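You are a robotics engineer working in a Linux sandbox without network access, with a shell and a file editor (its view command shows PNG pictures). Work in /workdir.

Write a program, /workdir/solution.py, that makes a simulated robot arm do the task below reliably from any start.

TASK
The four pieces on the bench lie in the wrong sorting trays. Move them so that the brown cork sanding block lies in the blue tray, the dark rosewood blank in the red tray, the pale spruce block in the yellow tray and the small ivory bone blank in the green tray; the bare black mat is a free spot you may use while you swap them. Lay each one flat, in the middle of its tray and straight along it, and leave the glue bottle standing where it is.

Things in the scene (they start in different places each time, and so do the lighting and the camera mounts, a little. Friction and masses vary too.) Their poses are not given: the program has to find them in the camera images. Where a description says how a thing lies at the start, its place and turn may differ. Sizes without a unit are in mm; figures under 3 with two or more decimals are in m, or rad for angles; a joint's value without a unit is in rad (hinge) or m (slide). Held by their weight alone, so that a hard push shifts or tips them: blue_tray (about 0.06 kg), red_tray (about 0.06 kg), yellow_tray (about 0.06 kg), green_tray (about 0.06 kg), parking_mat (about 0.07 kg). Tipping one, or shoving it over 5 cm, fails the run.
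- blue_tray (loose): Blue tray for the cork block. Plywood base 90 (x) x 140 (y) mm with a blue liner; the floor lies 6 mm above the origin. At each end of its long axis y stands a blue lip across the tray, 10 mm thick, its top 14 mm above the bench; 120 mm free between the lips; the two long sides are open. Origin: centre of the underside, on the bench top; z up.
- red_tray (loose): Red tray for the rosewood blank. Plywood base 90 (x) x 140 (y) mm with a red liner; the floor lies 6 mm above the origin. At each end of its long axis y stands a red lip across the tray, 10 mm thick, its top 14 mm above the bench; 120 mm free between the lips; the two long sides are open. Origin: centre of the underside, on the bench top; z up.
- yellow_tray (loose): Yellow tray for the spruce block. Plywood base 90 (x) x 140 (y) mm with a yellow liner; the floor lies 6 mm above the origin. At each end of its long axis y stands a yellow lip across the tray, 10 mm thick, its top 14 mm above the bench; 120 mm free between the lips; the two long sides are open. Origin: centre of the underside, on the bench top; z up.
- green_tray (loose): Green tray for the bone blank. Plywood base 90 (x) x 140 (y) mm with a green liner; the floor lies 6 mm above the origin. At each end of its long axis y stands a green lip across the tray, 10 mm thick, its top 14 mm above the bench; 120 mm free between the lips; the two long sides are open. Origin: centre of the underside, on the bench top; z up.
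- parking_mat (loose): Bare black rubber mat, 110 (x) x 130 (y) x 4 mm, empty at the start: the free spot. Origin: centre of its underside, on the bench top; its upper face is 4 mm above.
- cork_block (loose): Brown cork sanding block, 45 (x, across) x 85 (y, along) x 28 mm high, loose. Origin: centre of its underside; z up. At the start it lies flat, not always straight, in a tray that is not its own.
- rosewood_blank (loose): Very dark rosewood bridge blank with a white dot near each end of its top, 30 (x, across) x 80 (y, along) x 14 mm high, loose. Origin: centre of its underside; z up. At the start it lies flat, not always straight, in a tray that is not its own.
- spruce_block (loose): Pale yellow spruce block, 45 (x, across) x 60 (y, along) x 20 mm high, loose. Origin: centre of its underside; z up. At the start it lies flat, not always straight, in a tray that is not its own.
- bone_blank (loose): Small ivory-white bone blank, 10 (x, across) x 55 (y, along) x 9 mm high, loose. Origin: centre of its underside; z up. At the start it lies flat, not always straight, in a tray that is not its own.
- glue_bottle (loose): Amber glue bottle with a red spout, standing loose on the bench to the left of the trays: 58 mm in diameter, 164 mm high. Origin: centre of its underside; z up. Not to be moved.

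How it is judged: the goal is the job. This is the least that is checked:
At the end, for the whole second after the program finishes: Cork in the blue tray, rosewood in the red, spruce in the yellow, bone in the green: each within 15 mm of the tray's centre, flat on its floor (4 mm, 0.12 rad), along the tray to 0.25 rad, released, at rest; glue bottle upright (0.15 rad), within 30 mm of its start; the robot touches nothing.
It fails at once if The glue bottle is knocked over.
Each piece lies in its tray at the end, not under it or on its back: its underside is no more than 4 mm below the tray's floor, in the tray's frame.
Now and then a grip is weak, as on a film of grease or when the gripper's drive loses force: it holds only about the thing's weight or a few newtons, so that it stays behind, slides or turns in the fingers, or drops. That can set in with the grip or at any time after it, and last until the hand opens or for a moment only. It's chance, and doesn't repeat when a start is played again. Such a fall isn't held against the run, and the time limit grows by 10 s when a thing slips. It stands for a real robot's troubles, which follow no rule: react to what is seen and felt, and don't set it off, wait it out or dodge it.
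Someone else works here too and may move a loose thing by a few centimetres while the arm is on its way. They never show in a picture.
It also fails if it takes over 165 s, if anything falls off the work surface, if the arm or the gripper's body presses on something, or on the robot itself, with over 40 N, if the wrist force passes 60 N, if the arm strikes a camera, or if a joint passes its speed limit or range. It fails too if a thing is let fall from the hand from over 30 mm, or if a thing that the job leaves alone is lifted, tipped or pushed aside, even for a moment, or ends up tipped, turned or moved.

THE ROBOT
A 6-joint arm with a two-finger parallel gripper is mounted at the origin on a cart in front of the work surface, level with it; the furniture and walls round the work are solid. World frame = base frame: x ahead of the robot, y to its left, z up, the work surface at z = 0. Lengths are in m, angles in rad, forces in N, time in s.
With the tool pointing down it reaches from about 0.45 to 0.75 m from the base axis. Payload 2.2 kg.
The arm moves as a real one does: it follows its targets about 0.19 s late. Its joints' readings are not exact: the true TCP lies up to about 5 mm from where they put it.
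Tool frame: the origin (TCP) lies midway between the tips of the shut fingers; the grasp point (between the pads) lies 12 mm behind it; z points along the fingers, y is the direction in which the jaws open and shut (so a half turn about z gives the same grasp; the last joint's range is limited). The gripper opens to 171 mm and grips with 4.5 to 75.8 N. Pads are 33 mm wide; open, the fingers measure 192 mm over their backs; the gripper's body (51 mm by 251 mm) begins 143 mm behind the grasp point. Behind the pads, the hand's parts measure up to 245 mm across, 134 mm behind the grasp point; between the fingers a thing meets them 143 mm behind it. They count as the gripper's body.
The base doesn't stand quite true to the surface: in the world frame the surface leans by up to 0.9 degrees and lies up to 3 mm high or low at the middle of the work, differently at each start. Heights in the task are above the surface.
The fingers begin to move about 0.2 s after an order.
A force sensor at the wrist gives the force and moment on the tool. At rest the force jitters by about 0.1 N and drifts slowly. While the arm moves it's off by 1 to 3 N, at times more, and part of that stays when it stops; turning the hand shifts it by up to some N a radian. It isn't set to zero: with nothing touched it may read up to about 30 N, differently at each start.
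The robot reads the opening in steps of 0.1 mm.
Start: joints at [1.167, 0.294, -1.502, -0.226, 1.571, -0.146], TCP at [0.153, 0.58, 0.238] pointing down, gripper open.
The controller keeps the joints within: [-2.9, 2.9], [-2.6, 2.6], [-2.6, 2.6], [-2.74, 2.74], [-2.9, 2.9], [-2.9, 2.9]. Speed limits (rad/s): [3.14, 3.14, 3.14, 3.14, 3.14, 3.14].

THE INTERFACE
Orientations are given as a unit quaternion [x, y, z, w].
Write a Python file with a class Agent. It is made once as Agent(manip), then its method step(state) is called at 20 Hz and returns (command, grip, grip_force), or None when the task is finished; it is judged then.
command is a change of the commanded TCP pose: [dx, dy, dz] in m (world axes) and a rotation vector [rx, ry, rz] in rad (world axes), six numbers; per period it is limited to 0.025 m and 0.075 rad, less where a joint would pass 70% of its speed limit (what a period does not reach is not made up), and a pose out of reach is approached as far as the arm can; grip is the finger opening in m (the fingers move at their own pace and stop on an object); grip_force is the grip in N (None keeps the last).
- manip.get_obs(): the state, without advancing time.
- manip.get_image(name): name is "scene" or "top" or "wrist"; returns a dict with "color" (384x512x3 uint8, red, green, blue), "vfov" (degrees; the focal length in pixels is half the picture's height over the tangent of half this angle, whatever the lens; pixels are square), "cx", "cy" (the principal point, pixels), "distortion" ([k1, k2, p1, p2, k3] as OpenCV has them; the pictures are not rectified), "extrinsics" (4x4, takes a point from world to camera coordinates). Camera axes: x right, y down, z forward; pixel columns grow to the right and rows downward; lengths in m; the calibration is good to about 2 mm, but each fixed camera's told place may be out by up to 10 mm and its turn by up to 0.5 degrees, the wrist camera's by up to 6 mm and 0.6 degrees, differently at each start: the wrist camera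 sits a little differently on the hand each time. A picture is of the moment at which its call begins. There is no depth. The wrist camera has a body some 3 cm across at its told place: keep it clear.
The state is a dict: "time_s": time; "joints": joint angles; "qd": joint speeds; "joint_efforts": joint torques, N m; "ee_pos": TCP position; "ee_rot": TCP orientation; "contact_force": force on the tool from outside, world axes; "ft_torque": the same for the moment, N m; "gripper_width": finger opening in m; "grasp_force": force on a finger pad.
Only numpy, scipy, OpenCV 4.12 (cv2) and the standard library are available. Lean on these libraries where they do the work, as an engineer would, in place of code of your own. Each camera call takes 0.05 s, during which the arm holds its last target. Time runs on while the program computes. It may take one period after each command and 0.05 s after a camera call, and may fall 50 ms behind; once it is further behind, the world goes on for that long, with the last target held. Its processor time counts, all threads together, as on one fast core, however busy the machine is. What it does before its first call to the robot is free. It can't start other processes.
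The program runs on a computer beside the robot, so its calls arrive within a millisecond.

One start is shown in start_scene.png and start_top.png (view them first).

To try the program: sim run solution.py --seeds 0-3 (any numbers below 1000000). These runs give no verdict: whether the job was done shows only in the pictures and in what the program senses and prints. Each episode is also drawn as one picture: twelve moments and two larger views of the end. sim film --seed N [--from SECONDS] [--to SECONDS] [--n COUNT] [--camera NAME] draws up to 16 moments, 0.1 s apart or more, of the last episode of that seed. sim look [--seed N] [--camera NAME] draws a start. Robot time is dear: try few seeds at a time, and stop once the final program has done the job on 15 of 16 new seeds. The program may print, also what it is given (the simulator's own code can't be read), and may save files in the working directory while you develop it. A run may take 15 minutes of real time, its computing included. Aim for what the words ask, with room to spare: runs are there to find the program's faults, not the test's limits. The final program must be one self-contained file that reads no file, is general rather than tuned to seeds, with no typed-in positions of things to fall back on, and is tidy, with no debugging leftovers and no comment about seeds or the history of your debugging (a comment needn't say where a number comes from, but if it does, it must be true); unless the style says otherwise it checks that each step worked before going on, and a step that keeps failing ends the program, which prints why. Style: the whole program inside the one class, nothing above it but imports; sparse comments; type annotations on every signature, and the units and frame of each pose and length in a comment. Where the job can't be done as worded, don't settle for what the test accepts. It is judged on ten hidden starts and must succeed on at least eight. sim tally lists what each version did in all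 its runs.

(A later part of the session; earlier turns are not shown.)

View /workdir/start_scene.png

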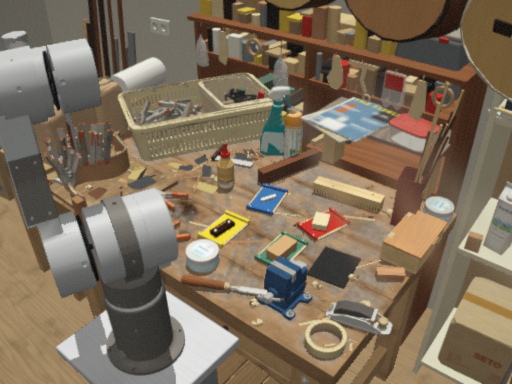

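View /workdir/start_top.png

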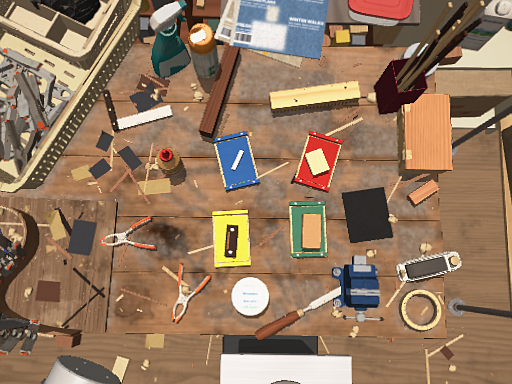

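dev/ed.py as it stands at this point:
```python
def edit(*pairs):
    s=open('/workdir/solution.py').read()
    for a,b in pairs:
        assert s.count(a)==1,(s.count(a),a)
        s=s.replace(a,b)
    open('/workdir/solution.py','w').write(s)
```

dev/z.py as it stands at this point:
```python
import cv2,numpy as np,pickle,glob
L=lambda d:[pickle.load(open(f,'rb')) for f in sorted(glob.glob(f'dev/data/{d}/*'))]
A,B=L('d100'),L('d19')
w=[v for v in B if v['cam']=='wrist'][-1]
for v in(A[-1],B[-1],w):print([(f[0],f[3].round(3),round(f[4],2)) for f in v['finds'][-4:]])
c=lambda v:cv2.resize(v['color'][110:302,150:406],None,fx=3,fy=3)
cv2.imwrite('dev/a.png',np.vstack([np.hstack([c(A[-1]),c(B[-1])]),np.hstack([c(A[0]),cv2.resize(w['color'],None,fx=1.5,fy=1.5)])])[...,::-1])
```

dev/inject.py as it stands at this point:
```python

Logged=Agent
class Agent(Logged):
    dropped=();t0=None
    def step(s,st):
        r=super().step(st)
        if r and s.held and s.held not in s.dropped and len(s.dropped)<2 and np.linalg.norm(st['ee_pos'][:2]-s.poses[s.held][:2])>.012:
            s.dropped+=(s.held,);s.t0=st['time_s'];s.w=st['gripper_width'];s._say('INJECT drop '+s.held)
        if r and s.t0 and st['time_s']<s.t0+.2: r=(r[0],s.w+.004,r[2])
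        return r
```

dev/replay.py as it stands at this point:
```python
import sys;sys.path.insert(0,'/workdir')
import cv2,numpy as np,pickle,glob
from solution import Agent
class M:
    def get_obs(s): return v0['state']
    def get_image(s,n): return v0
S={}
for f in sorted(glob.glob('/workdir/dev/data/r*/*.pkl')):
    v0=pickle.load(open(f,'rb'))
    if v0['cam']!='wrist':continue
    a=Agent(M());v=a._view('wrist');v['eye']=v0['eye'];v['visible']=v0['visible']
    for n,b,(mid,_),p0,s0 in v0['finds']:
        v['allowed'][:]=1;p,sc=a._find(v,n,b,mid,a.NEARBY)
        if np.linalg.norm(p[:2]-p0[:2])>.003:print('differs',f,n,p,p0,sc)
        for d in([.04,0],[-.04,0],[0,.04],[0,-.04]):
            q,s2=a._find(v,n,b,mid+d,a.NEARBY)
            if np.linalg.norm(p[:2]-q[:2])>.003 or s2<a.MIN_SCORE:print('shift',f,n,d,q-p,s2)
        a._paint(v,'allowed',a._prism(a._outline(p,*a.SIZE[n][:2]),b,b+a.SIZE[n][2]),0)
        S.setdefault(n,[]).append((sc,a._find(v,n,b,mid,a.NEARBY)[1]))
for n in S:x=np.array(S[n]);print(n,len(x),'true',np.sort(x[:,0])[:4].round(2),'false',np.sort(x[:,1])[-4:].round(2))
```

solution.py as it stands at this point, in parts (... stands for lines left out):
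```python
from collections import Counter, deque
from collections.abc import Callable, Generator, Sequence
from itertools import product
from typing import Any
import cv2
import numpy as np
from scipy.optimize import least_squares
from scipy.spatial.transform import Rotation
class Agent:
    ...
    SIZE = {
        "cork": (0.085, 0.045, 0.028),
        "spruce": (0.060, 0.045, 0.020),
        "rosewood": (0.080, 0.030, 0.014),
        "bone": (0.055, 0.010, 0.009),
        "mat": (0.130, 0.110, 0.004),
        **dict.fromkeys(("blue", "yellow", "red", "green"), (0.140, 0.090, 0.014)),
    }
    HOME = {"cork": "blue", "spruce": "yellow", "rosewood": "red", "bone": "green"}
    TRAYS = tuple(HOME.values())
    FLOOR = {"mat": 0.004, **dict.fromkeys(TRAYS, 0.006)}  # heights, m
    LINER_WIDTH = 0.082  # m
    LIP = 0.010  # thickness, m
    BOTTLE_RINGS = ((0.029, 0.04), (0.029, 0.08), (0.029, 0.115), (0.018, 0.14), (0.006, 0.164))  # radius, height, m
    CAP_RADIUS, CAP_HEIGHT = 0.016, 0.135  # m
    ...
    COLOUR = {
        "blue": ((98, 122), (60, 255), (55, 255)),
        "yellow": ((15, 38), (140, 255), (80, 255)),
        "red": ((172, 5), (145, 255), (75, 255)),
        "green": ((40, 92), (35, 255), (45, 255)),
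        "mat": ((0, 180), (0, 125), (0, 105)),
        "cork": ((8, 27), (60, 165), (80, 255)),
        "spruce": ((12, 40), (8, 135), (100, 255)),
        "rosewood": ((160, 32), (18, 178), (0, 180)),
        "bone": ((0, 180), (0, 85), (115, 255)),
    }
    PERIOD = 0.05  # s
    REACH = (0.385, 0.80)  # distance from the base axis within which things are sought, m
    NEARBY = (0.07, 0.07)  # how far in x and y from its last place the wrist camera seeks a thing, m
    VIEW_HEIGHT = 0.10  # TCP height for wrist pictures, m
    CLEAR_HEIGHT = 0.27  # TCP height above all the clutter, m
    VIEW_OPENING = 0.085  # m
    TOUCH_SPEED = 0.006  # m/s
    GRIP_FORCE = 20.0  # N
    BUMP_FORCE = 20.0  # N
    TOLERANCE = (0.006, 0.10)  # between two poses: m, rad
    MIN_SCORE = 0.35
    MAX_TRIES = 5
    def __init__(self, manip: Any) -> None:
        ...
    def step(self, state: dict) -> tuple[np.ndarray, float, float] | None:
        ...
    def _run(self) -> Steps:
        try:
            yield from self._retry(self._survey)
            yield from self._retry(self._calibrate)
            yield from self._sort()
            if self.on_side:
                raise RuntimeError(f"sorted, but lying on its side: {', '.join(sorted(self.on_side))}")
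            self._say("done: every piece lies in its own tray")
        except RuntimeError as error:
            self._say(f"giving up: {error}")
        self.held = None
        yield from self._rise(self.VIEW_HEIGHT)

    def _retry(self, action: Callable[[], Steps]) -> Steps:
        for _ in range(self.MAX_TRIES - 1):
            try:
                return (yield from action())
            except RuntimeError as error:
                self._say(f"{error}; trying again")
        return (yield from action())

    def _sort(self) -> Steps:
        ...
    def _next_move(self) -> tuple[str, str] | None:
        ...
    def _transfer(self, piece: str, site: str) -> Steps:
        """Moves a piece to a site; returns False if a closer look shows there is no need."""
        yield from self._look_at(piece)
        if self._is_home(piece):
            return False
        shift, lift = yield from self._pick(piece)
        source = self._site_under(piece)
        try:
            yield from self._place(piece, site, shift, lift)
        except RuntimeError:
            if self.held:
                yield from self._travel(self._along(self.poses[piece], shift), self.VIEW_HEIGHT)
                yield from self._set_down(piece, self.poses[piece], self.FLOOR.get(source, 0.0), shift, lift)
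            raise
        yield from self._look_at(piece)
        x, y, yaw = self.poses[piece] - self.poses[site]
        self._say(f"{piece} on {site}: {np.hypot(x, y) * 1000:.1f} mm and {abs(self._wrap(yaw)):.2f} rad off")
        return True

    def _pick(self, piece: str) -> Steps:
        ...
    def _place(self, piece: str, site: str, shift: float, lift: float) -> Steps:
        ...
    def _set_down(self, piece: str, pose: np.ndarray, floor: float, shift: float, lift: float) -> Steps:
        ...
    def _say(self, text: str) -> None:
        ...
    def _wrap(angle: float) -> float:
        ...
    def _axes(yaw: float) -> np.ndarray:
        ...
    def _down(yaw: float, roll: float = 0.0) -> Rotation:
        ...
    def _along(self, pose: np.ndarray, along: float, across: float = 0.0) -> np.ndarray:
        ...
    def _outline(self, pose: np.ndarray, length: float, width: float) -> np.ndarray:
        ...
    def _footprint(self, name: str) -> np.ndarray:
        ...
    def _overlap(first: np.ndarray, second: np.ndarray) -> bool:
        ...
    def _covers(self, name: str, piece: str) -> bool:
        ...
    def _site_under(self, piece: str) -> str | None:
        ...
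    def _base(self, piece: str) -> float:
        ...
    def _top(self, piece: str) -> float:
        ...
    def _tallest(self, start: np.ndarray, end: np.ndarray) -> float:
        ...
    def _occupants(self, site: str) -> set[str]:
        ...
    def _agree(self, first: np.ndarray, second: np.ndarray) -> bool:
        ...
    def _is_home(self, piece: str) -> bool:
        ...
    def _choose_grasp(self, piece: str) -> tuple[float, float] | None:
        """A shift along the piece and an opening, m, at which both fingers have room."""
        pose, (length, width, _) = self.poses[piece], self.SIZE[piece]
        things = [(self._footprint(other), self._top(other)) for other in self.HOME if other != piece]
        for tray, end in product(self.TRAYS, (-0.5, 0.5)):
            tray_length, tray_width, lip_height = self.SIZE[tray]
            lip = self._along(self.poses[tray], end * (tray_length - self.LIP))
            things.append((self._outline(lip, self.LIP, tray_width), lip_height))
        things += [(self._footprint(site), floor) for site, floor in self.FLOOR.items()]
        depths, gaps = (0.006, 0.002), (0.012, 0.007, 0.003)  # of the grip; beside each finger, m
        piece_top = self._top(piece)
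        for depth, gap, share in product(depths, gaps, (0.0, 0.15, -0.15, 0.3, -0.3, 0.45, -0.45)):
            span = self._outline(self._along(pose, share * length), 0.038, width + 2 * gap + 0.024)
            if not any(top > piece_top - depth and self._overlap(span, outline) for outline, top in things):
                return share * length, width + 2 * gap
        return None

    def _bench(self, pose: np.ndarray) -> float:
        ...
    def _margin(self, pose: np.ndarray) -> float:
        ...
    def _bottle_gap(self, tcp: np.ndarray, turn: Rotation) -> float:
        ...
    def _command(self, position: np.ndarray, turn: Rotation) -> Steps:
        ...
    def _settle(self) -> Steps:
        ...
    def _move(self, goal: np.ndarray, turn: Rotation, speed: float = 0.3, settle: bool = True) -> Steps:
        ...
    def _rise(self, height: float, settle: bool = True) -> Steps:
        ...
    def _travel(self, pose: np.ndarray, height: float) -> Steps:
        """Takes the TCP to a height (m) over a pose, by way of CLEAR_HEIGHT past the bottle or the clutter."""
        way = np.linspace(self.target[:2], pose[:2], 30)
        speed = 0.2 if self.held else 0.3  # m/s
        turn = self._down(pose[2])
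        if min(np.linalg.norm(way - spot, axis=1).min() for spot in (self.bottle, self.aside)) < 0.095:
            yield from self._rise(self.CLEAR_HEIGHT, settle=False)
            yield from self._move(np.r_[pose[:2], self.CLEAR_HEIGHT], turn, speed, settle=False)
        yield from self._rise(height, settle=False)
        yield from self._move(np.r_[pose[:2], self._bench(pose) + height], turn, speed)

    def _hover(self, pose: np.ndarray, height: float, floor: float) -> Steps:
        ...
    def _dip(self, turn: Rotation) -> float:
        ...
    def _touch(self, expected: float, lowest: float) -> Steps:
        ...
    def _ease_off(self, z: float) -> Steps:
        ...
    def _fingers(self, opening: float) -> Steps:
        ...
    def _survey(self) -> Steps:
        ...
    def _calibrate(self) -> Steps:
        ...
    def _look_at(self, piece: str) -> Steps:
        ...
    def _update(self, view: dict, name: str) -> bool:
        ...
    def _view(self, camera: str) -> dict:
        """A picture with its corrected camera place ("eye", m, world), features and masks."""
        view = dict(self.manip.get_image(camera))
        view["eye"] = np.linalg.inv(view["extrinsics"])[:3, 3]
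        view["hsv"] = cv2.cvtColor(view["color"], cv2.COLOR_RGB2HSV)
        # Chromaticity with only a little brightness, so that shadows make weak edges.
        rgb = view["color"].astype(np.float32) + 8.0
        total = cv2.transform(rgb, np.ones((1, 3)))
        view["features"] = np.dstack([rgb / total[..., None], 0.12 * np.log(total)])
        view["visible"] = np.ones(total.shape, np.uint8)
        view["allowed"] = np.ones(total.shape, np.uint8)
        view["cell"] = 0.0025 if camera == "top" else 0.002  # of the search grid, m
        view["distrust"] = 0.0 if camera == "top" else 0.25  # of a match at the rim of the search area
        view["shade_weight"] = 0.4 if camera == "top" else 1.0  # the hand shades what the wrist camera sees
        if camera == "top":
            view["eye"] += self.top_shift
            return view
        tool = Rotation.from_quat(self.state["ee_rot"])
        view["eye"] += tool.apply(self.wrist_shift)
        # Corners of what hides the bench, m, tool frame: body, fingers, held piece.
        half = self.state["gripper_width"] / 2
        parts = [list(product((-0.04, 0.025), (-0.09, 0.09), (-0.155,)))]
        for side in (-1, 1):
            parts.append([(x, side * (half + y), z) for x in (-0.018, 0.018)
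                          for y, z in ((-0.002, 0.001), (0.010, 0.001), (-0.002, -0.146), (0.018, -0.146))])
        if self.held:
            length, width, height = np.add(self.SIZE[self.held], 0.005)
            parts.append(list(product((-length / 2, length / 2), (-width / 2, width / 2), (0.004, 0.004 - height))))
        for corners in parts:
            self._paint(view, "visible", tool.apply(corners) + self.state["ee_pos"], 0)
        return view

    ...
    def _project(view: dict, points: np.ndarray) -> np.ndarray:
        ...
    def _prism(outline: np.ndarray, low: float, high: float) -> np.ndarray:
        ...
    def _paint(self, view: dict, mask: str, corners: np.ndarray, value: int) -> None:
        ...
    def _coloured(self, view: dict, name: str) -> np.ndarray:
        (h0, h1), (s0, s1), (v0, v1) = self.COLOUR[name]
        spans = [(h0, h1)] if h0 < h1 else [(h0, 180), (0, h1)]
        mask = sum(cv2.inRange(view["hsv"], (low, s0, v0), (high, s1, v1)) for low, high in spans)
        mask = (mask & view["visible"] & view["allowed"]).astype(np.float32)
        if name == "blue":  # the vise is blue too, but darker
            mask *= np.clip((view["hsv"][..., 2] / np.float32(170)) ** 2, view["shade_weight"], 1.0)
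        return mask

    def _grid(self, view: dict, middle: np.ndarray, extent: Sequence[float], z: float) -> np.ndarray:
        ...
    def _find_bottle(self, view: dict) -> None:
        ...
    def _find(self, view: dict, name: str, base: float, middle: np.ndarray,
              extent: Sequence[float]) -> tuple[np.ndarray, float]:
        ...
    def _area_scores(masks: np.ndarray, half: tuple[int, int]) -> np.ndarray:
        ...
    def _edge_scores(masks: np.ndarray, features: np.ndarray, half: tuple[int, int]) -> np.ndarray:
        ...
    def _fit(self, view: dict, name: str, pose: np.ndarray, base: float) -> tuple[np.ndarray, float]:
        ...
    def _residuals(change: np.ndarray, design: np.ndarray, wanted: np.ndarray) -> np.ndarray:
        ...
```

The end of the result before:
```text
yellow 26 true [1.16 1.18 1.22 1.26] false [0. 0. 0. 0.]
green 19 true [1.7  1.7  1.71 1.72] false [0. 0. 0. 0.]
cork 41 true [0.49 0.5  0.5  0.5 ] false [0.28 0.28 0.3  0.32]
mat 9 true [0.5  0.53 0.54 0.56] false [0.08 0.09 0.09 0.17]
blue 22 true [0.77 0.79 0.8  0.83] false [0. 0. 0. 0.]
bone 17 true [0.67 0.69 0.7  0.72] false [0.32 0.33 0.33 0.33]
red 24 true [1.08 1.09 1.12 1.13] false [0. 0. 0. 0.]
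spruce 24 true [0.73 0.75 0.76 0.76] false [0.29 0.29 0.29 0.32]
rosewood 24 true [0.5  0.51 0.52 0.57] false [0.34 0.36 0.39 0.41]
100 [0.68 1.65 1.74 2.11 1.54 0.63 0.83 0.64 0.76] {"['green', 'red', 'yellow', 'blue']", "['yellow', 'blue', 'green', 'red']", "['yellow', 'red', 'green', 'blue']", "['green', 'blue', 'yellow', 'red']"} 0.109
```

```bash
cd /workdir; cat >> dev/inject.py <<'E'
    nudged=False
    def _place(s,piece,site,*a):
        if piece=='spruce' and not s.nudged:
            s.nudged=True;s.poses[site]=s.poses[site]+[.03,.02,.2];s._say('INJECT stale pose '+site)
        yield from super()._place(piece,site,*a)
E
cat solution.py dev/tail.py > dev/dbg.py; cat dev/dbg.py dev/inject.py > dev/inj.py;  sim run dev/inj.py --seeds 100,19 | tee dev/o2.txt
```

```text
seed 100: ran (116.13 s, 7.93 s of it while the program computed)
  peaks (forces smoothed over 0.04 s; joint_speed as a share of its limit): {'wrist_N': 13.85, 'joint_speed': 0.42}
  printed:
    dev/data/r63552
    [  9.3 s] cal [ 5.2  0.5 -0.3] top [ 7.5 13.1  0. ]
    [ 15.2 s]    touch held=None from 39.1 got 2.5 roll -0.00 w 68.9
    [ 16.2 s]       fingers cork w 44.8 tcp-pose [-0.7 -0.1] peak (7.8, 15.24)
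    [ 16.8 s] INJECT drop cork
    [ 17.5 s] cork slipped out of the fingers; looking again
    [ 30.8 s]    touch held=None from 28.0 got -0.5 roll -0.00 w 68.9
    [ 31.9 s]       fingers spruce w 44.9 tcp-pose [-0.6  0.2] peak (4.6, 30.83)
    [ 31.9 s] INJECT stale pose yellow
    [ 32.7 s] INJECT drop spruce
    [ 33.5 s] spruce slipped out of the fingers; looking again
    [ 45.2 s]    touch held=None from 28.3 got 13.9 roll -0.00 w 68.9
    [ 46.3 s]       fingers spruce w 44.9 tcp-pose [-0.6  0.2] peak (15.1, 45.17)
    [ 46.7 s] spruce slipped out of the fingers; looking again
    [ 58.8 s]    touch held=None from 28.4 got 13.7 roll -0.00 w 68.9
    [ 60.0 s]       fingers spruce w 44.6 tcp-pose [-0.6  0.3] peak (13.2, 58.77)
    [ 64.2 s]    touch held=spruce from 14.7 got 0.6 roll 0.00 w 44.8
    [ 65.6 s]       fingers spruce w 64.6 tcp-pose [-0.6  0.2] peak (7.0, 64.22)
    [ 66.8 s] spruce on yellow: 1.1 mm and 0.01 rad off
    [ 72.4 s]    touch held=None from 22.2 got -0.6 roll 0.00 w 53.9
    [ 73.5 s]       fingers rosewood w 29.9 tcp-pose [-0.7 -0. ] peak (4.9, 72.38)
    [ 77.9 s]    touch held=rosewood from 14.2 got 0.2 roll 0.00 w 29.9
    [ 79.2 s]       fingers rosewood w 49.9 tcp-pose [-0.6 -0.6] peak (4.5, 77.88)
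    [ 80.5 s] rosewood on red: 0.5 mm and 0.00 rad off
    [ 85.7 s]    touch held=None from 17.4 got 0.9 roll -0.00 w 33.9
    [ 86.8 s]       fingers bone w 9.9 tcp-pose [-0.5  0.4] peak (7.3, 85.72)
    [ 92.3 s]    touch held=bone from 14.7 got -1.8 roll 0.00 w 9.9
    [ 93.7 s]       fingers bone w 29.9 tcp-pose [0.2 0.4] peak (5.5, 92.33)
    [ 95.2 s] bone on green: 1.2 mm and 0.00 rad off
    [ 96.8 s]       upd cork [-2.6  2.1] sc 0.50
    [100.2 s]    touch held=None from 36.2 got 6.0 roll 0.00 w 68.9
    [101.2 s]       fingers cork w 44.8 tcp-pose [-0.6 -0.3] peak (7.7, 100.17)
    [106.2 s]    touch held=cork from 14.6 got 0.1 roll 0.00 w 44.8
    [107.5 s]       fingers cork w 64.8 tcp-pose [ 0.2 -0.9] peak (6.0, 106.22)
    [108.8 s] cork on blue: 1.8 mm and 0.01 rad off
    [113.1 s] done: every piece lies in its own tray
seed 19: ran (103.53 s, 6.63 s of it while the program computed)
  peaks (forces smoothed over 0.04 s; joint_speed as a share of its limit): {'wrist_N': 14.98, 'joint_speed': 0.46}
  printed:
    dev/data/r116155
    [  9.2 s] cal [ 1.8  3.7 -1.1] top [ -3.2 -13.8   0. ]
    [ 15.4 s]    touch held=None from 39.2 got 0.4 roll -0.00 w 68.9
    [ 16.5 s]       fingers cork w 44.9 tcp-pose [-0.8  0.2] peak (4.9, 15.38)
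    [ 17.2 s] INJECT drop cork
    [ 17.8 s] cork slipped out of the fingers; looking again
    [ 29.3 s]    touch held=None from 20.1 got 7.1 roll -0.12 w 34.1
    [ 30.5 s]       fingers bone w 9.7 tcp-pose [-0.6 -0.3] peak (4.4, 29.27)
    [ 31.3 s] INJECT drop bone
    [ 31.8 s] bone slipped out of the fingers; looking again
    [ 44.5 s]    touch held=None from 21.6 got 0.7 roll -0.00 w 53.9
    [ 45.7 s]       fingers rosewood w 29.9 tcp-pose [-1.1  0.1] peak (3.6, 44.47)
    [ 50.2 s]    touch held=rosewood from 16.7 got 1.8 roll -0.12 w 29.9
    [ 51.5 s]       fingers rosewood w 49.9 tcp-pose [-0.8  0.9] peak (4.6, 50.22)
    [ 53.1 s] rosewood on red: 0.8 mm and 0.00 rad off
    [ 58.8 s]    touch held=None from 28.0 got 0.4 roll 0.00 w 68.9
    [ 60.0 s]       fingers spruce w 45.0 tcp-pose [-0.7 -0.1] peak (4.9, 58.77)
    [ 60.0 s] INJECT stale pose yellow
    [ 61.9 s]       upd yellow [-36.8 -13.1] sc 0.54
    [ 61.9 s] yellow has moved
    [ 65.3 s]    touch held=spruce from 14.7 got 0.8 roll 0.00 w 45.0
    [ 66.7 s]       fingers spruce w 65.1 tcp-pose [-0.3 -0.1] peak (4.5, 65.32)
    [ 68.1 s] spruce on yellow: 1.2 mm and 0.00 rad off
    [ 73.3 s]    touch held=None from 36.4 got 5.3 roll -0.00 w 68.9
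    [ 74.4 s]       fingers cork w 44.8 tcp-pose [-0.7  0.2] peak (4.8, 73.32)
    [ 78.6 s]    touch held=cork from 14.5 got 0.4 roll -0.00 w 44.8
    [ 79.9 s]       fingers cork w 64.8 tcp-pose [0.2 0.2] peak (5.6, 78.57)
    [ 81.3 s] cork on blue: 0.5 mm and 0.00 rad off
    [ 86.9 s]    touch held=None from 28.1 got -0.9 roll 0.00 w 34.1
    [ 88.0 s]       fingers bone w 8.9 tcp-pose [-0.7 -0. ] peak (16.1, 86.87)
    [ 93.3 s]    touch held=bone from 14.6 got 0.5 roll 0.00 w 8.9
    [ 94.7 s]       fingers bone w 28.9 tcp-pose [-0.4 -0.5] peak (6.4, 93.32)
    [ 96.0 s] bone on green: 1.3 mm and 0.01 rad off
    [100.5 s] giving up: sorted, but lying on its side: bone
seed 19 drawn, picture: /workdir/pics/film_18_19.png
seed 100 drawn, picture: /workdir/pics/film_18_100.png
2 run
```

```bash
cd /workdir/dev; python3 - <<'E'
from ed import edit
edit(('depths, gaps = (0.006, 0.002), (0.012','depths, gaps = (0.65 * height, 0.005, 0.002), (0.012'),
('pose, (length, width, _) = self.poses[piece]','pose, (length, width, height) = self.poses[piece]'),
('''        speed = 0.2 if self.held else 0.3  # m/s
''','''        speed = {None: 0.3, "bone": 0.11}.get(self.held, 0.2)  # m/s; the bone would roll over if it fell at speed
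'''),
('''                except RuntimeError as error:
                    self._say(f"{error}; looking again")''','''                except RuntimeError as error:
                    if self.held:
                        raise
                    self._say(f"{error}; looking again")'''),
('''        source = self._site_under(piece)
        try:''','''        try:'''),
('self.FLOOR.get(source, 0.0), shift','self._base(piece), shift'),
)
E
sed -i "s/s.held and s.held not in s.dropped/s.held=='bone' and s.held not in s.dropped/; s/>.012:/>.05:/" inject.py
cd ..; cat solution.py dev/tail.py > dev/dbg.py; cat dev/dbg.py dev/inject.py > dev/inj.py;  sim run dev/inj.py --seeds 19 | grep -v "touch held"; sed -n 1,290p solution.py; awk 'length>120' solution.py
```

```text
seed 19: ran (105.86 s, 4.86 s of it while the program computed)
  peaks (forces smoothed over 0.04 s; joint_speed as a share of its limit): {'wrist_N': 16.05, 'joint_speed': 0.46}
  printed:
    dev/data/r116155
    [  9.2 s] cal [ 1.8  3.7 -1.1] top [ -3.2 -13.9   0. ]
    [ 16.5 s]       fingers cork w 44.9 tcp-pose [-0.7  0.2] peak (4.6, 15.39)
    [ 22.6 s]       fingers cork w 64.9 tcp-pose [-0.1  1. ] peak (12.2, 21.49)
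    [ 24.1 s] cork on mat: 1.2 mm and 0.01 rad off
    [ 29.9 s]       fingers bone w 9.7 tcp-pose [-0.7 -0.3] peak (4.4, 28.74)
    [ 31.4 s] INJECT drop bone
    [ 32.0 s] bone slipped out of the fingers; looking again
    [ 46.1 s]       fingers rosewood w 29.9 tcp-pose [-0.5  0. ] peak (6.4, 44.92)
    [ 51.9 s]       fingers rosewood w 49.9 tcp-pose [-0.7  0.9] peak (5.4, 50.62)
    [ 53.5 s] rosewood on red: 1.2 mm and 0.00 rad off
    [ 60.4 s]       fingers spruce w 45.0 tcp-pose [-0.6 -0.1] peak (5.2, 59.27)
    [ 60.4 s] INJECT stale pose yellow
    [ 62.4 s]       upd yellow [-37.3 -12.9] sc 0.54
    [ 62.4 s] yellow has moved
    [ 67.4 s]       fingers spruce w 65.1 tcp-pose [-0.2 -0.2] peak (6.3, 65.92)
    [ 68.7 s] spruce on yellow: 1.3 mm and 0.00 rad off
    [ 76.1 s]       fingers cork w 44.8 tcp-pose [-0.5  0.1] peak (14.5, 74.97)
    [ 81.8 s]       fingers cork w 64.8 tcp-pose [ 0.6 -0.2] peak (4.6, 80.47)
    [ 83.1 s] cork on blue: 0.6 mm and 0.00 rad off
    [ 89.5 s]       fingers bone w 9.9 tcp-pose [-0.8  0. ] peak (18.3, 88.42)
    [ 97.2 s]       fingers bone w 29.9 tcp-pose [-0.5 -0.3] peak (5.9, 95.77)
    [ 98.6 s] bone on green: 0.7 mm and 0.01 rad off
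    [102.9 s] done: every piece lies in its own tray
seed 19 drawn, picture: /workdir/pics/film_19_19.png
1 run
from collections import Counter, deque
from collections.abc import Callable, Generator, Sequence
from itertools import product
from typing import Any

import cv2
import numpy as np
from scipy.optimize import least_squares
from scipy.spatial.transform import Rotation


class Agent:
    """Sorts four pieces into their trays, using the mat as a free spot.

    Units are m, rad, s and N. Positions are in the world frame unless a comment says otherwise.
    A "pose" is [x, y, yaw of the long axis] (m, m, rad; world); a "height" is above the bench.
    """

    Steps = Generator[np.ndarray, None, Any]  # yields one TCP command (m, rad; world) per period

    # Length, width and height in each thing's own frame, m.
    SIZE = {
        "cork": (0.085, 0.045, 0.028),
        "spruce": (0.060, 0.045, 0.020),
        "rosewood": (0.080, 0.030, 0.014),
        "bone": (0.055, 0.010, 0.009),
        "mat": (0.130, 0.110, 0.004),
        **dict.fromkeys(("blue", "yellow", "red", "green"), (0.140, 0.090, 0.014)),
    }
    HOME = {"cork": "blue", "spruce": "yellow", "rosewood": "red", "bone": "green"}
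    TRAYS = tuple(HOME.values())
    FLOOR = {"mat": 0.004, **dict.fromkeys(TRAYS, 0.006)}  # heights, m
    LINER_WIDTH = 0.082  # m
    LIP = 0.010  # thickness, m
    BOTTLE_RINGS = ((0.029, 0.04), (0.029, 0.08), (0.029, 0.115), (0.018, 0.14), (0.006, 0.164))  # radius, height, m
    CAP_RADIUS, CAP_HEIGHT = 0.016, 0.135  # m

    # Hue (may wrap), saturation and value ranges on OpenCV's 8-bit scales.
    COLOUR = {
        "blue": ((98, 122), (60, 255), (55, 255)),
        "yellow": ((15, 38), (140, 255), (80, 255)),
        "red": ((172, 5), (145, 255), (75, 255)),
        "green": ((40, 92), (35, 255), (45, 255)),
        "mat": ((0, 180), (0, 125), (0, 105)),
        "cork": ((8, 27), (60, 165), (80, 255)),
        "spruce": ((12, 40), (8, 135), (100, 255)),
        "rosewood": ((160, 32), (18, 178), (0, 180)),
        "bone": ((0, 180), (0, 85), (115, 255)),
    }

    PERIOD = 0.05  # s
    REACH = (0.385, 0.80)  # distance from the base axis within which things are sought, m
    NEARBY = (0.07, 0.07)  # how far in x and y from its last place the wrist camera seeks a thing, m
    VIEW_HEIGHT = 0.10  # TCP height for wrist pictures, m
    CLEAR_HEIGHT = 0.27  # TCP height above all the clutter, m
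    VIEW_OPENING = 0.085  # m
    TOUCH_SPEED = 0.006  # m/s
    GRIP_FORCE = 20.0  # N
    BUMP_FORCE = 20.0  # N
    TOLERANCE = (0.006, 0.10)  # between two poses: m, rad
    MIN_SCORE = 0.35
    MAX_TRIES = 5

    def __init__(self, manip: Any) -> None:
        cv2.setNumThreads(1)
        self.manip = manip
        self.state = manip.get_obs()
        self.target = np.array(self.state["ee_pos"])  # commanded TCP position, m, world
        self.turn = Rotation.from_quat(self.state["ee_rot"])  # commanded tool-to-world rotation
        self.aside = self.target[:2].copy()  # where the arm hides nothing from the top camera, m, world
        self.opening = self.VIEW_OPENING  # commanded, m
        self.poses: dict[str, np.ndarray] = {}
        self.bottle: np.ndarray | None = None  # x, y of its axis, m, world
        self.wrist_shift = np.zeros(3)  # true minus told camera place, m, tool frame
        self.top_shift = np.zeros(3)  # true minus told camera place, m, world
        self.touches: list[np.ndarray] = []  # bench points found by touch, m, world
        self.first_picture: np.ndarray | None = None
        self.held: str | None = None
        self.last_held: str | None = None
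        self.on_side: set[str] = set()
        self.script = self._run()

    def step(self, state: dict) -> tuple[np.ndarray, float, float] | None:
        self.state = state
        command = next(self.script, None)
        return None if command is None else (command, self.opening, self.GRIP_FORCE)

    # ---- The job ----

    def _run(self) -> Steps:
        try:
            yield from self._retry(self._survey)
            yield from self._retry(self._calibrate)
            yield from self._sort()
            if self.on_side:
                raise RuntimeError(f"sorted, but lying on its side: {', '.join(sorted(self.on_side))}")
            self._say("done: every piece lies in its own tray")
        except RuntimeError as error:
            self._say(f"giving up: {error}")
        self.held = None
        yield from self._rise(self.VIEW_HEIGHT)

    def _retry(self, action: Callable[[], Steps]) -> Steps:
        for _ in range(self.MAX_TRIES - 1):
            try:
                return (yield from action())
            except RuntimeError as error:
                self._say(f"{error}; trying again")
        return (yield from action())

    def _sort(self) -> Steps:
        tries: Counter = Counter()
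        surveyed = True
        while True:
            move = self._next_move()
            if move is None and surveyed:
                return
            if move is not None:
                tries[move] += 1
                if tries[move] > self.MAX_TRIES:
                    raise RuntimeError(f"{move[0]} to {move[1]} failed {self.MAX_TRIES} times")
                try:
                    if (yield from self._transfer(*move)):
                        surveyed = False
                    continue
                except RuntimeError as error:
                    if self.held:
                        raise
                    self._say(f"{error}; looking again")
            yield from self._retry(self._survey)
            surveyed = True

    def _next_move(self) -> tuple[str, str] | None:
        todo = [piece for piece in self.HOME if not self._is_home(piece)]
        if not todo:
            return None
        movable = [piece for piece in todo if self._choose_grasp(piece)]
        for piece in movable:
            if self._occupants(self.HOME[piece]) <= {piece}:
                return piece, self.HOME[piece]
        blocking = [p for p in movable if any(p in self._occupants(self.HOME[q]) for q in todo if q != p)]
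        for piece, site in product(blocking + movable, self.FLOOR):
            if not self._occupants(site):
                return piece, site
        raise RuntimeError(f"no room to grasp or to park: {', '.join(todo)}")

    def _transfer(self, piece: str, site: str) -> Steps:
        """Moves a piece to a site; returns False if a closer look shows there is no need."""
        yield from self._look_at(piece)
        if self._is_home(piece):
            return False
        shift, lift = yield from self._pick(piece)
        try:
            yield from self._place(piece, site, shift, lift)
        except RuntimeError:
            if self.held:
                yield from self._travel(self._along(self.poses[piece], shift), self.VIEW_HEIGHT)
                yield from self._set_down(piece, self.poses[piece], self._base(piece), shift, lift)
            raise
        yield from self._look_at(piece)
        x, y, yaw = self.poses[piece] - self.poses[site]
        self._say(f"{piece} on {site}: {np.hypot(x, y) * 1000:.1f} mm and {abs(self._wrap(yaw)):.2f} rad off")
        return True

    def _pick(self, piece: str) -> Steps:
        """Returns the TCP's place in the piece's frame, m: along it, and above its underside."""
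        _, width, height = self.SIZE[piece]
        for _ in range(self.MAX_TRIES):
            pose, base = self.poses[piece], self._base(piece)
            grasp = self._choose_grasp(piece)
            if grasp is None:
                raise RuntimeError(f"no room for the fingers beside {piece}")
            shift, opening = grasp
            self.opening = max(opening, width + 0.025)
            top = self._tallest(pose, pose)
            yield from self._hover(self._along(pose, shift), top + self._margin(pose), base)
            if self._update(self._view("wrist"), piece) and self._agree(self.poses[piece], pose):
                break
            self._say(f"{piece} has moved")
            yield from self._look_at(piece)
        else:
            raise RuntimeError(f"{piece} does not keep still")
        pose = self.poses[piece]
        self.opening = opening
        yield from self._hover(self._along(pose, shift), top + self._margin(pose) - 0.002, base)
        expected = self._bench(pose) + base  # world z, m
        stacked = base > max(self.FLOOR.values())
        contact = yield from self._touch(expected, expected if stacked else expected - 0.015)
        if contact is None and not stacked:
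            raise RuntimeError(f"felt no floor beside {piece}")
        contact = expected if contact is None else contact
        # The TCP's height over the underside at contact, m; off the sites a finger may have met a tray's edge.
        on_site = base > 0 and not stacked and abs(contact - expected) < self._margin(pose)
        stop = self._dip(self.turn) if on_site else max(contact - expected, 0.0)
        gap = max(min(0.004, height / 5) - stop, 0.001)  # under the lower fingertip, m
        yield from self._ease_off(contact + gap)
        yield from self._fingers(0.0)
        felt = self.state["gripper_width"]
        if min(abs(felt - width), abs(felt - height)) > 0.003:
            yield from self._fingers(opening)
            raise RuntimeError(f"the fingers shut to {felt * 1000:.1f} mm, which is not {piece}")
        if on_site:
            self.touches.append(np.r_[pose[:2], contact - stop - base])
        self.on_side.discard(piece)
        if abs(felt - height) < abs(felt - width) / 2:
            self.on_side.add(piece)
        self.held = self.last_held = piece
        return shift, stop + gap

    def _place(self, piece: str, site: str, shift: float, lift: float) -> Steps:
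        """shift and lift: the TCP in the piece's frame, m."""
        height = self._tallest(self.poses[piece], self.poses[site]) + lift + 0.016
        for _ in range(self.MAX_TRIES):
            pose = self.poses[site]
            yield from self._travel(self._along(pose, shift), height)
            if not self._update(self._view("wrist"), site):
                height = self.VIEW_HEIGHT + 0.04
                yield from self._travel(self._along(pose, -0.06), height)
                if not self._update(self._view("wrist"), site):
                    raise RuntimeError(f"lost sight of {site}")
                yield from self._travel(self._along(self.poses[site], shift), height)
            if self._agree(self.poses[site], pose):
                break
            self._say(f"{site} has moved")
            height = max(height, self._tallest(pose, self.poses[site]) + lift + 0.016)
        else:
            raise RuntimeError(f"{site} does not keep still")
        yield from self._set_down(piece, self.poses[site], self.FLOOR[site], shift, lift)

    def _set_down(self, piece: str, pose: np.ndarray, floor: float, shift: float, lift: float) -> Steps:
        """floor: height, m; shift and lift: the TCP in the piece's frame, m."""
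        yield from self._hover(self._along(pose, shift), floor + lift + self._margin(pose) + 0.008, floor)
        expected = self._bench(pose) + floor + lift  # world z, m
        contact = yield from self._touch(expected, expected - 0.015)
        if contact is None:
            self._say(f"felt no floor under {piece}")
        else:
            yield from self._ease_off(contact + 0.001 + self._dip(self.turn) / 3)
        self.held = None
        self.poses[piece] = pose.copy()
        yield from self._fingers(self.state["gripper_width"] + 0.020)

    def _say(self, text: str) -> None:
        print(f"[{self.state['time_s']:5.1f} s] {text}")

    # ---- Geometry ----

    @staticmethod
    def _wrap(angle: float) -> float:
        return (angle + np.pi / 2) % np.pi - np.pi / 2

    @staticmethod
    def _axes(yaw: float) -> np.ndarray:
        """Rows: the world directions along and across a thing."""
        return np.array([[np.cos(yaw), np.sin(yaw)], [-np.sin(yaw), np.cos(yaw)]])

    @staticmethod
    def _down(yaw: float, roll: float = 0.0) -> Rotation:
        return Rotation.from_euler("xz", [np.pi + roll, yaw])

    def _along(self, pose: np.ndarray, along: float, across: float = 0.0) -> np.ndarray:
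        """The pose displaced in its own frame, m."""
        return pose + np.r_[np.array([along, across]) @ self._axes(pose[2]), 0.0]

    def _outline(self, pose: np.ndarray, length: float, width: float) -> np.ndarray:
        """Corners of a rectangle, m, world."""
        corners = np.array([[1, 1], [-1, 1], [-1, -1], [1, -1]]) * [length / 2, width / 2]
        return (corners @ self._axes(pose[2]) + pose[:2]).astype(np.float32)

    def _footprint(self, name: str) -> np.ndarray:
        return self._outline(self.poses[name], *self.SIZE[name][:2])

    @staticmethod
    def _overlap(first: np.ndarray, second: np.ndarray) -> bool:
        return cv2.intersectConvexConvex(first * 1000, second * 1000)[0] > 1.0  # mm^2

    def _covers(self, name: str, piece: str) -> bool:
        return cv2.pointPolygonTest(self._footprint(name), tuple(self.poses[piece][:2]), False) > 0

    def _site_under(self, piece: str) -> str | None:
        return next((site for site in self.FLOOR if self._covers(site, piece)), None)

    def _base(self, piece: str) -> float:
        """Height of a piece's underside, m. Only the one last held can have fallen on another."""
        for other in self.HOME:
            if piece == self.last_held != other and self._covers(other, piece):
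                return self._top(other)
        return self.FLOOR.get(self._site_under(piece), 0.0)

    def _top(self, piece: str) -> float:
```

```bash
cd /workdir; cat > dev/inject2.py <<'E'

Logged=Agent
class Agent(Logged):
    done=()
    def _place(s,piece,site,*a):
        if piece=='cork' and site not in s.done:
            s.done+=(site,);s.poses[site]=s.poses[site]+[.045,-.01,-.15];s._say('INJECT stale pose '+site)
        yield from super()._place(piece,site,*a)
    def _pick(s,piece):
        if piece in('bone','spruce') and piece not in s.done:
            s.done+=(piece,);s.poses[piece]=s.poses[piece]+[.015,.03,.3];s._say('INJECT stale pose '+piece)
        return (yield from super()._pick(piece))
E
cat dev/dbg.py dev/inject2.py > dev/inj.py;  sim run dev/inj.py --seeds 102 | grep -v "  fingers"
```

```text
seed 102: ran (106.49 s, 3.34 s of it while the program computed)
  peaks (forces smoothed over 0.04 s; joint_speed as a share of its limit): {'wrist_N': 21.15, 'joint_speed': 0.4}
  printed:
    dev/data/r139952
    [  9.2 s] cal [-1.1  0.1 -7.7] top [-7.5 -7.1  0. ]
    [ 15.1 s]    touch held=None from 39.1 got 2.2 roll 0.00 w 68.9
    [ 16.2 s] INJECT stale pose mat
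    [ 18.4 s]       upd mat [0. 0.] sc 0.09
    [ 20.1 s]       upd mat [-43.6  14.9] sc 0.49
    [ 21.0 s] mat has moved
    [ 25.9 s]    touch held=cork from 19.8 got -1.9 roll 0.00 w 44.8
    [ 28.6 s] cork on mat: 1.3 mm and 0.00 rad off
    [ 30.2 s] INJECT stale pose bone
    [ 31.6 s]       upd bone [40.4  8.8] sc 0.38
    [ 31.6 s] bone has moved
    [ 33.5 s]       upd bone [-52.2 -49.9] sc 0.51
    [ 33.5 s] bone has moved
    [ 38.9 s]    touch held=None from 17.2 got -3.4 roll -0.00 w 34.1
    [ 47.3 s]    touch held=bone from 14.7 got -0.0 roll 0.00 w 9.9
    [ 50.0 s] bone on green: 1.0 mm and 0.01 rad off
    [ 55.5 s]    touch held=None from 22.3 got 0.6 roll -0.00 w 54.1
    [ 61.5 s]    touch held=rosewood from 14.0 got 0.5 roll 0.00 w 29.9
    [ 64.2 s] rosewood on red: 0.5 mm and 0.00 rad off
    [ 65.8 s] INJECT stale pose spruce
    [ 67.1 s]       upd spruce [-18.6 -27.9] sc 0.52
    [ 67.1 s] spruce has moved
    [ 72.8 s]    touch held=None from 27.9 got -0.4 roll 0.00 w 68.9
    [ 78.0 s]    touch held=spruce from 14.3 got 0.5 roll 0.00 w 44.9
    [ 80.6 s] spruce on yellow: 1.5 mm and 0.00 rad off
    [ 86.8 s]    touch held=None from 36.5 got -1.1 roll -0.00 w 69.1
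    [ 87.9 s] INJECT stale pose blue
    [ 90.0 s]       upd blue [0. 0.] sc 0.06
    [ 91.9 s]       upd blue [-45.9  -3.2] sc 1.18
    [ 92.8 s] blue has moved
    [ 96.5 s]    touch held=cork from 15.2 got 0.3 roll -0.00 w 44.8
    [ 99.5 s] cork on blue: 0.4 mm and 0.00 rad off
    [103.5 s] done: every piece lies in its own tray
seed 102 drawn, picture: /workdir/pics/film_20_102.png
1 run
```

```bash
cd /workdir/dev; python3 - <<'E'
from ed import edit
edit(('''            self._say(f"{piece} has moved")
            yield from self._look_at(piece)''','''            self.poses[piece] = pose  # this low, a finger may hide a piece that was moved
            yield from self._look_at(piece)'''),
('''        # The TCP's height over the underside at contact, m; off the sites a finger may have met a tray's edge.
        on_site = base > 0 and not stacked and abs(contact - expected) < self._margin(pose)
''','''        on_site = base > 0 and not stacked and abs(contact - expected) < self._margin(pose)
        # The TCP's height over the underside at contact, m; off the sites a finger may have met a tray's edge.
'''))
E
cd ..; sim run solution.py --seeds 1000-1003
```

```text
seed 1000: ran (99.85 s, 3.3 s of it while the program computed)
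  peaks (forces smoothed over 0.04 s; joint_speed as a share of its limit): {'wrist_N': 13.2, 'joint_speed': 0.4}
  printed:
    [ 24.1 s] cork on mat: 4.0 mm and 0.01 rad off
    [ 37.6 s] spruce on yellow: 0.8 mm and 0.00 rad off
    [ 52.9 s] cork on blue: 1.8 mm and 0.00 rad off
    [ 66.1 s] rosewood on mat: 2.1 mm and 0.01 rad off
    [ 79.7 s] bone on green: 0.9 mm and 0.01 rad off
    [ 92.8 s] rosewood on red: 4.6 mm and 0.01 rad off
    [ 96.9 s] done: every piece lies in its own tray
seed 1001: ran (85.91 s, 3.21 s of it while the program computed)
  peaks (forces smoothed over 0.04 s; joint_speed as a share of its limit): {'wrist_N': 17.03, 'joint_speed': 0.6}
  printed:
    [ 23.7 s] cork on mat: 0.6 mm and 0.01 rad off
    [ 37.9 s] bone on green: 0.8 mm and 0.00 rad off
    [ 51.9 s] rosewood on red: 0.8 mm and 0.00 rad off
    [ 65.2 s] spruce on yellow: 1.0 mm and 0.00 rad off
    [ 79.8 s] cork on blue: 0.8 mm and 0.00 rad off
    [ 83.0 s] done: every piece lies in its own tray
seed 1002: ran (88.72 s, 3.32 s of it while the program computed)
  peaks (forces smoothed over 0.04 s; joint_speed as a share of its limit): {'wrist_N': 10.06, 'joint_speed': 0.4}
  printed:
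    [ 23.2 s] cork on mat: 0.8 mm and 0.00 rad off
    [ 37.4 s] spruce on yellow: 0.2 mm and 0.00 rad off
    [ 51.8 s] rosewood on red: 0.6 mm and 0.01 rad off
    [ 66.9 s] bone on green: 0.9 mm and 0.00 rad off
    [ 81.5 s] cork on blue: 0.7 mm and 0.01 rad off
    [ 85.8 s] done: every piece lies in its own tray
seed 1003: ran (92.58 s, 5.18 s of it while the program computed)
  peaks (forces smoothed over 0.04 s; joint_speed as a share of its limit): {'wrist_N': 8.11, 'joint_speed': 0.4}
  printed:
    [ 22.9 s] cork on mat: 1.0 mm and 0.01 rad off
    [ 36.9 s] spruce on yellow: 0.5 mm and 0.00 rad off
    [ 50.4 s] rosewood on red: 1.3 mm and 0.01 rad off
    [ 65.0 s] bone is not where it was expected; looking again
    [ 86.4 s] cork on blue: 1.5 mm and 0.00 rad off
    [ 89.5 s] done: every piece lies in its own tray
seed 1000 drawn, picture: /workdir/pics/film_24_1000.png
seed 1001 drawn, picture: /workdir/pics/film_24_1001.png
seed 1002 drawn, picture: /workdir/pics/film_24_1002.png
seed 1003 drawn, picture: /workdir/pics/film_24_1003.png
4 run
```

```bash
cd /workdir; p=$(sim film --seed 1003 --from 57 --to 65.1 --n 12 --camera wrist | awk '{print $2}'); python3 -c "
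import cv2,numpy as np
a=cv2.imread('$p');I=[cv2.imread(f'pics/film_24_{s}.png')[775:1025,700:1100] for s in range(1000,1004)]
cv2.imwrite('dev/a.png',np.vstack([cv2.resize(a,None,fx=4/3,fy=4/3),np.hstack(I)]))"
```

View /workdir/dev/a.png

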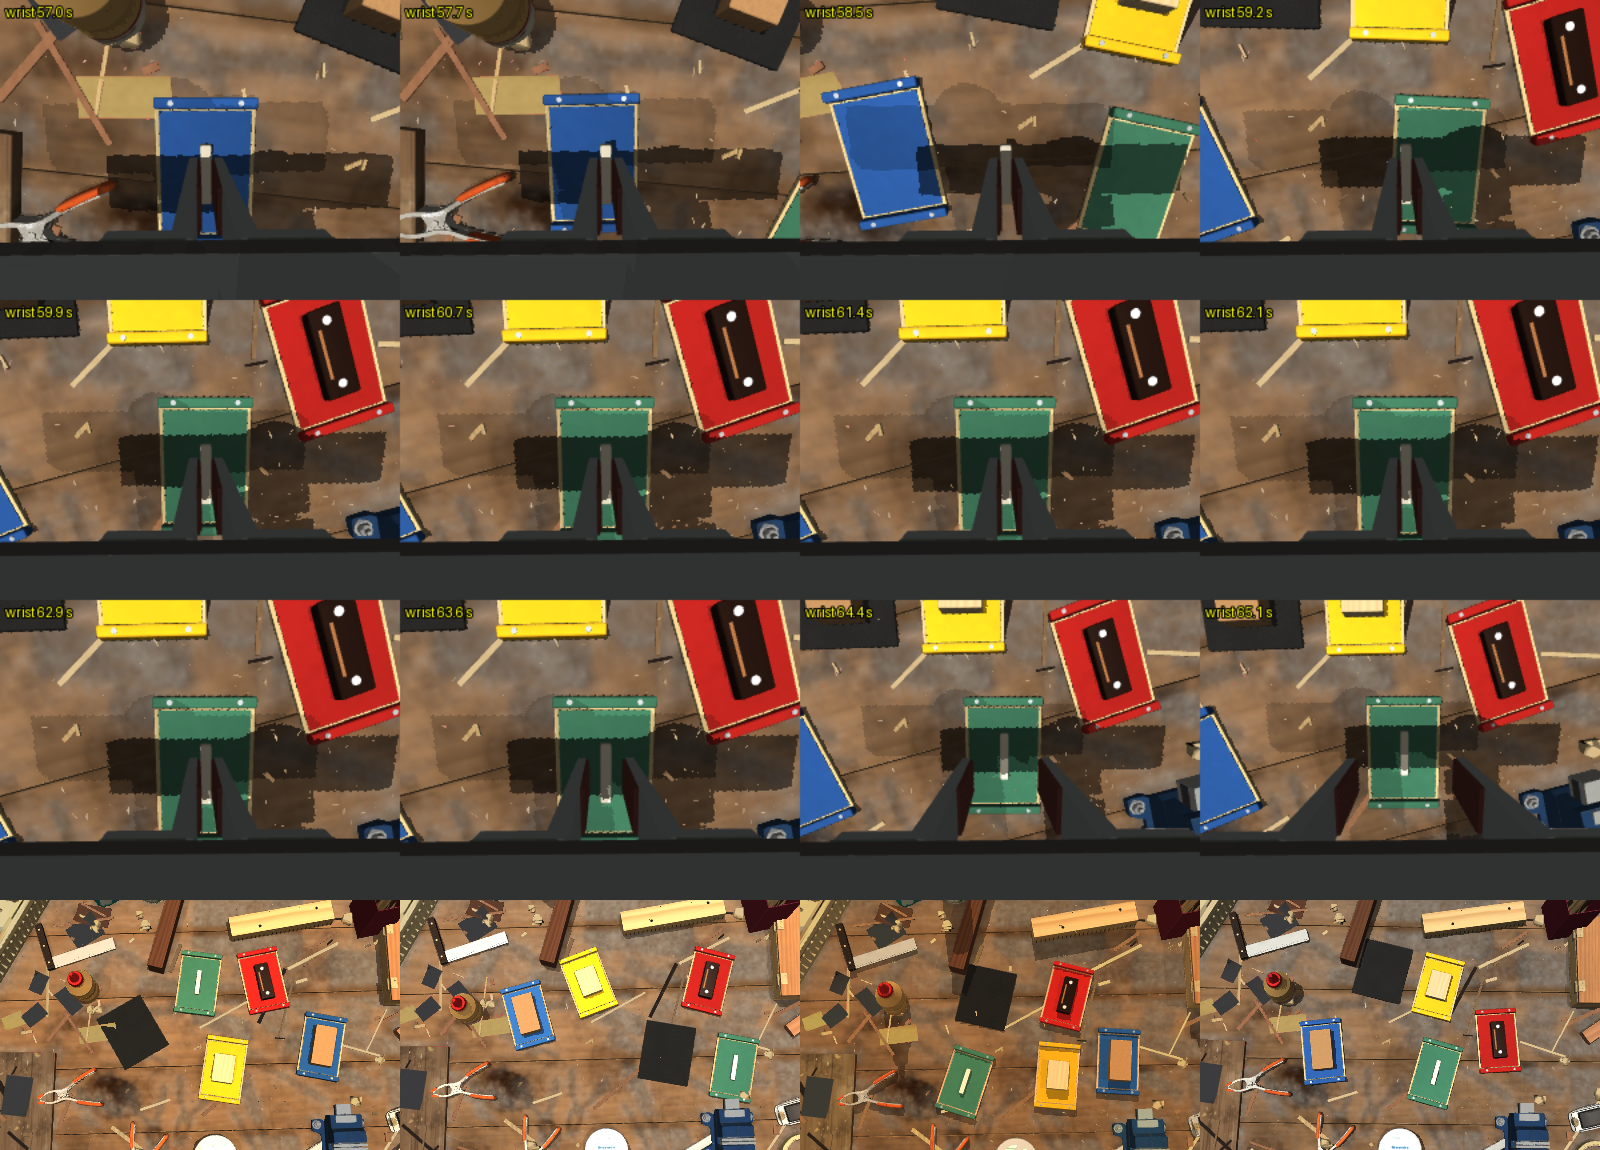

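```bash
cd /workdir/dev; python3 - <<'E'
from ed import edit
edit(('''        view["shade_weight"] = 0.4 if camera == "top" else 1.0  # the hand shades what the wrist camera sees
''','''        view["shaded"] = camera == "wrist"  # by the hand
'''),
('''        spans = [(h0, h1)]''','''        v0 = v0 // 2 if view["shaded"] else v0
        spans = [(h0, h1)]'''),
('if name == "blue":  #','if name == "blue" and not view["shaded"]:  #'),('view["shade_weight"], 1.0','0.4, 1.0'))
E
cd ..; cat solution.py dev/tail.py > dev/dbg.py; sim run dev/dbg.py --seeds 1003 | grep -v "touch held\|  fingers"; python3 dev/replay.py; cat > dev/z.py <<'E'
import sys;sys.path.insert(0,'/workdir')
import cv2,numpy as np,pickle,glob
from solution import Agent
a=Agent.__new__(Agent);S={}
for f in sorted(glob.glob('/workdir/dev/data/r*/*.pkl')):
    v=pickle.load(open(f,'rb'))
    if v['cam']!='wrist':continue
    hsv=cv2.cvtColor(v['color'],cv2.COLOR_RGB2HSV)
    for n,b,_,p,sc in v['finds']:
        if sc<.45:continue
        v['allowed'][:]=0;l,w,h=a.SIZE[n]
        if n in a.TRAYS:
            if v['held']:continue
            a._paint(v,'allowed',a._prism(a._outline(a._along(p,0,.036),.05,.004),.006,.006),1)
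        else: a._paint(v,'allowed',a._prism(a._outline(p,l*.8,w*.6-.002),h+b,h+b),1)
        x=hsv[(v['allowed']&v['visible'])>0].astype(int);x[:,0]=(x[:,0]+40)%180-40
        if len(x)>20:S.setdefault(n,[]).append(np.median(x,0))
for n in S:print(n,np.percentile(S[n],[0,5,95,100],axis=0).T.round().tolist(),a.COLOUR[n])
E
python3 dev/z.py
```

```text
seed 1003: ran (84.03 s, 3.13 s of it while the program computed)
  peaks (forces smoothed over 0.04 s; joint_speed as a share of its limit): {'wrist_N': 8.3, 'joint_speed': 0.44}
  printed:
    dev/data/r92913
    [  8.5 s] cal [ 4.4  0.9 -1.7] top [ 0.3 -7.4  0. ]
    [ 17.0 s]       upd mat [-1.2  0.6] sc 0.50
    [ 22.6 s] cork on mat: 1.0 mm and 0.01 rad off
    [ 36.4 s] spruce on yellow: 0.7 mm and 0.01 rad off
    [ 49.7 s] rosewood on red: 1.6 mm and 0.01 rad off
    [ 64.0 s] bone on green: 1.6 mm and 0.00 rad off
    [ 78.0 s] cork on blue: 1.6 mm and 0.01 rad off
    [ 81.1 s] done: every piece lies in its own tray
seed 1003 drawn, picture: /workdir/pics/film_25_1003.png
1 run
shift /workdir/dev/data/r139952/008.pkl mat [0.04, 0] [ 0.01490915  0.00619988 -1.30899694] 0.05391950160264969
shift /workdir/dev/data/r139952/008.pkl mat [-0.04, 0] [-0.00070663  0.00017587  0.        ] 0.10511436313390732
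shift /workdir/dev/data/r139952/008.pkl mat [0, 0.04] [ 0.0006935  -0.00122522  0.        ] 0.09208926558494568
shift /workdir/dev/data/r139952/008.pkl mat [0, -0.04] [-0.00017587 -0.00070663  0.        ] 0.08847668766975403
shift /workdir/dev/data/r139952/009.pkl mat [0.04, 0] [ 0.01716337  0.00466943 -0.00510543] 0.15329903364181519
shift /workdir/dev/data/r139952/015.pkl bone [-0.04, 0] [-0.02658209  0.0012729  -0.01714796] 0.3392240107059479
shift /workdir/dev/data/r139952/015.pkl bone [0, -0.04] [-0.02658209  0.0012729  -0.01714796] 0.3221583962440491
shift /workdir/dev/data/r139952/016.pkl bone [0.04, 0] [ 0.03577338 -0.00914968 -0.51044989] 0.31657519936561584
shift /workdir/dev/data/r139952/016.pkl bone [0, 0.04] [ 0.05192081  0.15905303 -0.11775081] 0.3397669792175293
shift /workdir/dev/data/r139952/031.pkl spruce [0, 0.04] [-0.00602752  0.07100472  1.6222017 ] 0.490543395280838
shift /workdir/dev/data/r139952/031.pkl spruce [0, -0.04] [ 0.00908446 -0.00615056  1.58209275] 0.5465545654296875
shift /workdir/dev/data/r139952/041.pkl blue [0.04, 0] [0.00263848 0.00034177 0.        ] 0.06067207455635071
shift /workdir/dev/data/r139952/041.pkl blue [-0.04, 0] [0.00122522 0.0006935  0.        ] 0.06220019608736038
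shift /workdir/dev/data/r139952/041.pkl blue [0, 0.04] [0.00017587 0.00070663 0.        ] 0.061616819351911545
shift /workdir/dev/data/r139952/041.pkl blue [0, -0.04] [ 0.00175599 -0.00018899  0.        ] 0.061949290335178375
shift /workdir/dev/data/r139952/042.pkl blue [0.04, 0] [ 0.01433622 -0.00184968 -0.003056  ] 1.1380492448806763
shift /workdir/dev/data/r63552/037.pkl cork [0, -0.04] [ 0.00029722 -0.07952763  0.10564809] 0.44304919242858887
shift /workdir/dev/data/r92913/005.pkl cork [-0.04, 0] [-0.00307249  0.00078142 -0.01509405] 0.6010720729827881
yellow 35 true [0.54 1.12 1.16 1.2 ] false [0.   0.   0.   0.02]
green 33 true [1.7  1.7  1.7  1.71] false [0. 0. 0. 0.]
cork 55 true [0.5  0.51 0.56 0.59] false [0.35 0.35 0.37 0.39]
mat 14 true [0.09 0.49 0.5  0.5 ] false [0.09 0.09 0.17 0.17]
blue 39 true [0.06 0.77 0.79 0.8 ] false [0. 0. 0. 0.]
bone 32 true [0.38 0.51 0.62 0.62] false [0.42 0.42 0.42 0.42]
red 35 true [1.09 1.09 1.1  1.12] false [0. 0. 0. 0.]
spruce 39 true [0.52 0.67 0.68 0.71] false [0.42 0.44 0.48 0.48]
rosewood 33 true [0.5  0.51 0.52 0.57] false [0.39 0.41 0.42 0.46]
yellow [[20.0, 20.0, 26.0, 29.0], [155.0, 165.0, 181.0, 182.0], [110.0, 117.0, 246.0, 247.0]] ((15, 38), (140, 255), (80, 255))
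green [[66.0, 68.0, 74.0, 74.0], [63.0, 69.0, 100.0, 100.0], [64.0, 67.0, 202.0, 206.0]] ((40, 92), (35, 255), (45, 255))
cork [[14.0, 14.0, 21.0, 26.0], [71.0, 92.0, 124.0, 126.0], [80.0, 87.0, 246.0, 247.0]] ((8, 27), (60, 165), (80, 255))
mat [[0.0, 0.0, 45.0, 45.0], [4.0, 5.0, 47.0, 63.0], [37.0, 38.0, 73.0, 77.0]] ((0, 180), (0, 125), (0, 105))
blue [[108.0, 108.0, 111.0, 112.0], [85.0, 101.0, 159.0, 160.0], [88.0, 90.0, 221.0, 226.0]] ((98, 122), (60, 255), (55, 255))
bone [[0.0, 19.0, 30.0, 38.0], [0.0, 1.0, 44.0, 45.0], [112.0, 132.0, 247.0, 247.0]] ((0, 180), (0, 85), (115, 255))
red [[1.0, 1.0, 4.0, 5.0], [159.0, 161.0, 190.0, 190.0], [77.0, 108.0, 235.0, 239.0]] ((172, 5), (145, 255), (75, 255))
spruce [[18.0, 18.0, 25.0, 26.0], [49.0, 55.0, 88.0, 89.0], [109.0, 140.0, 245.0, 246.0]] ((12, 40), (8, 135), (100, 255))
rosewood [[6.0, 7.0, 19.0, 21.0], [44.0, 58.0, 116.0, 129.0], [37.0, 38.0, 86.0, 91.0]] ((160, 32), (18, 178), (0, 180))
```

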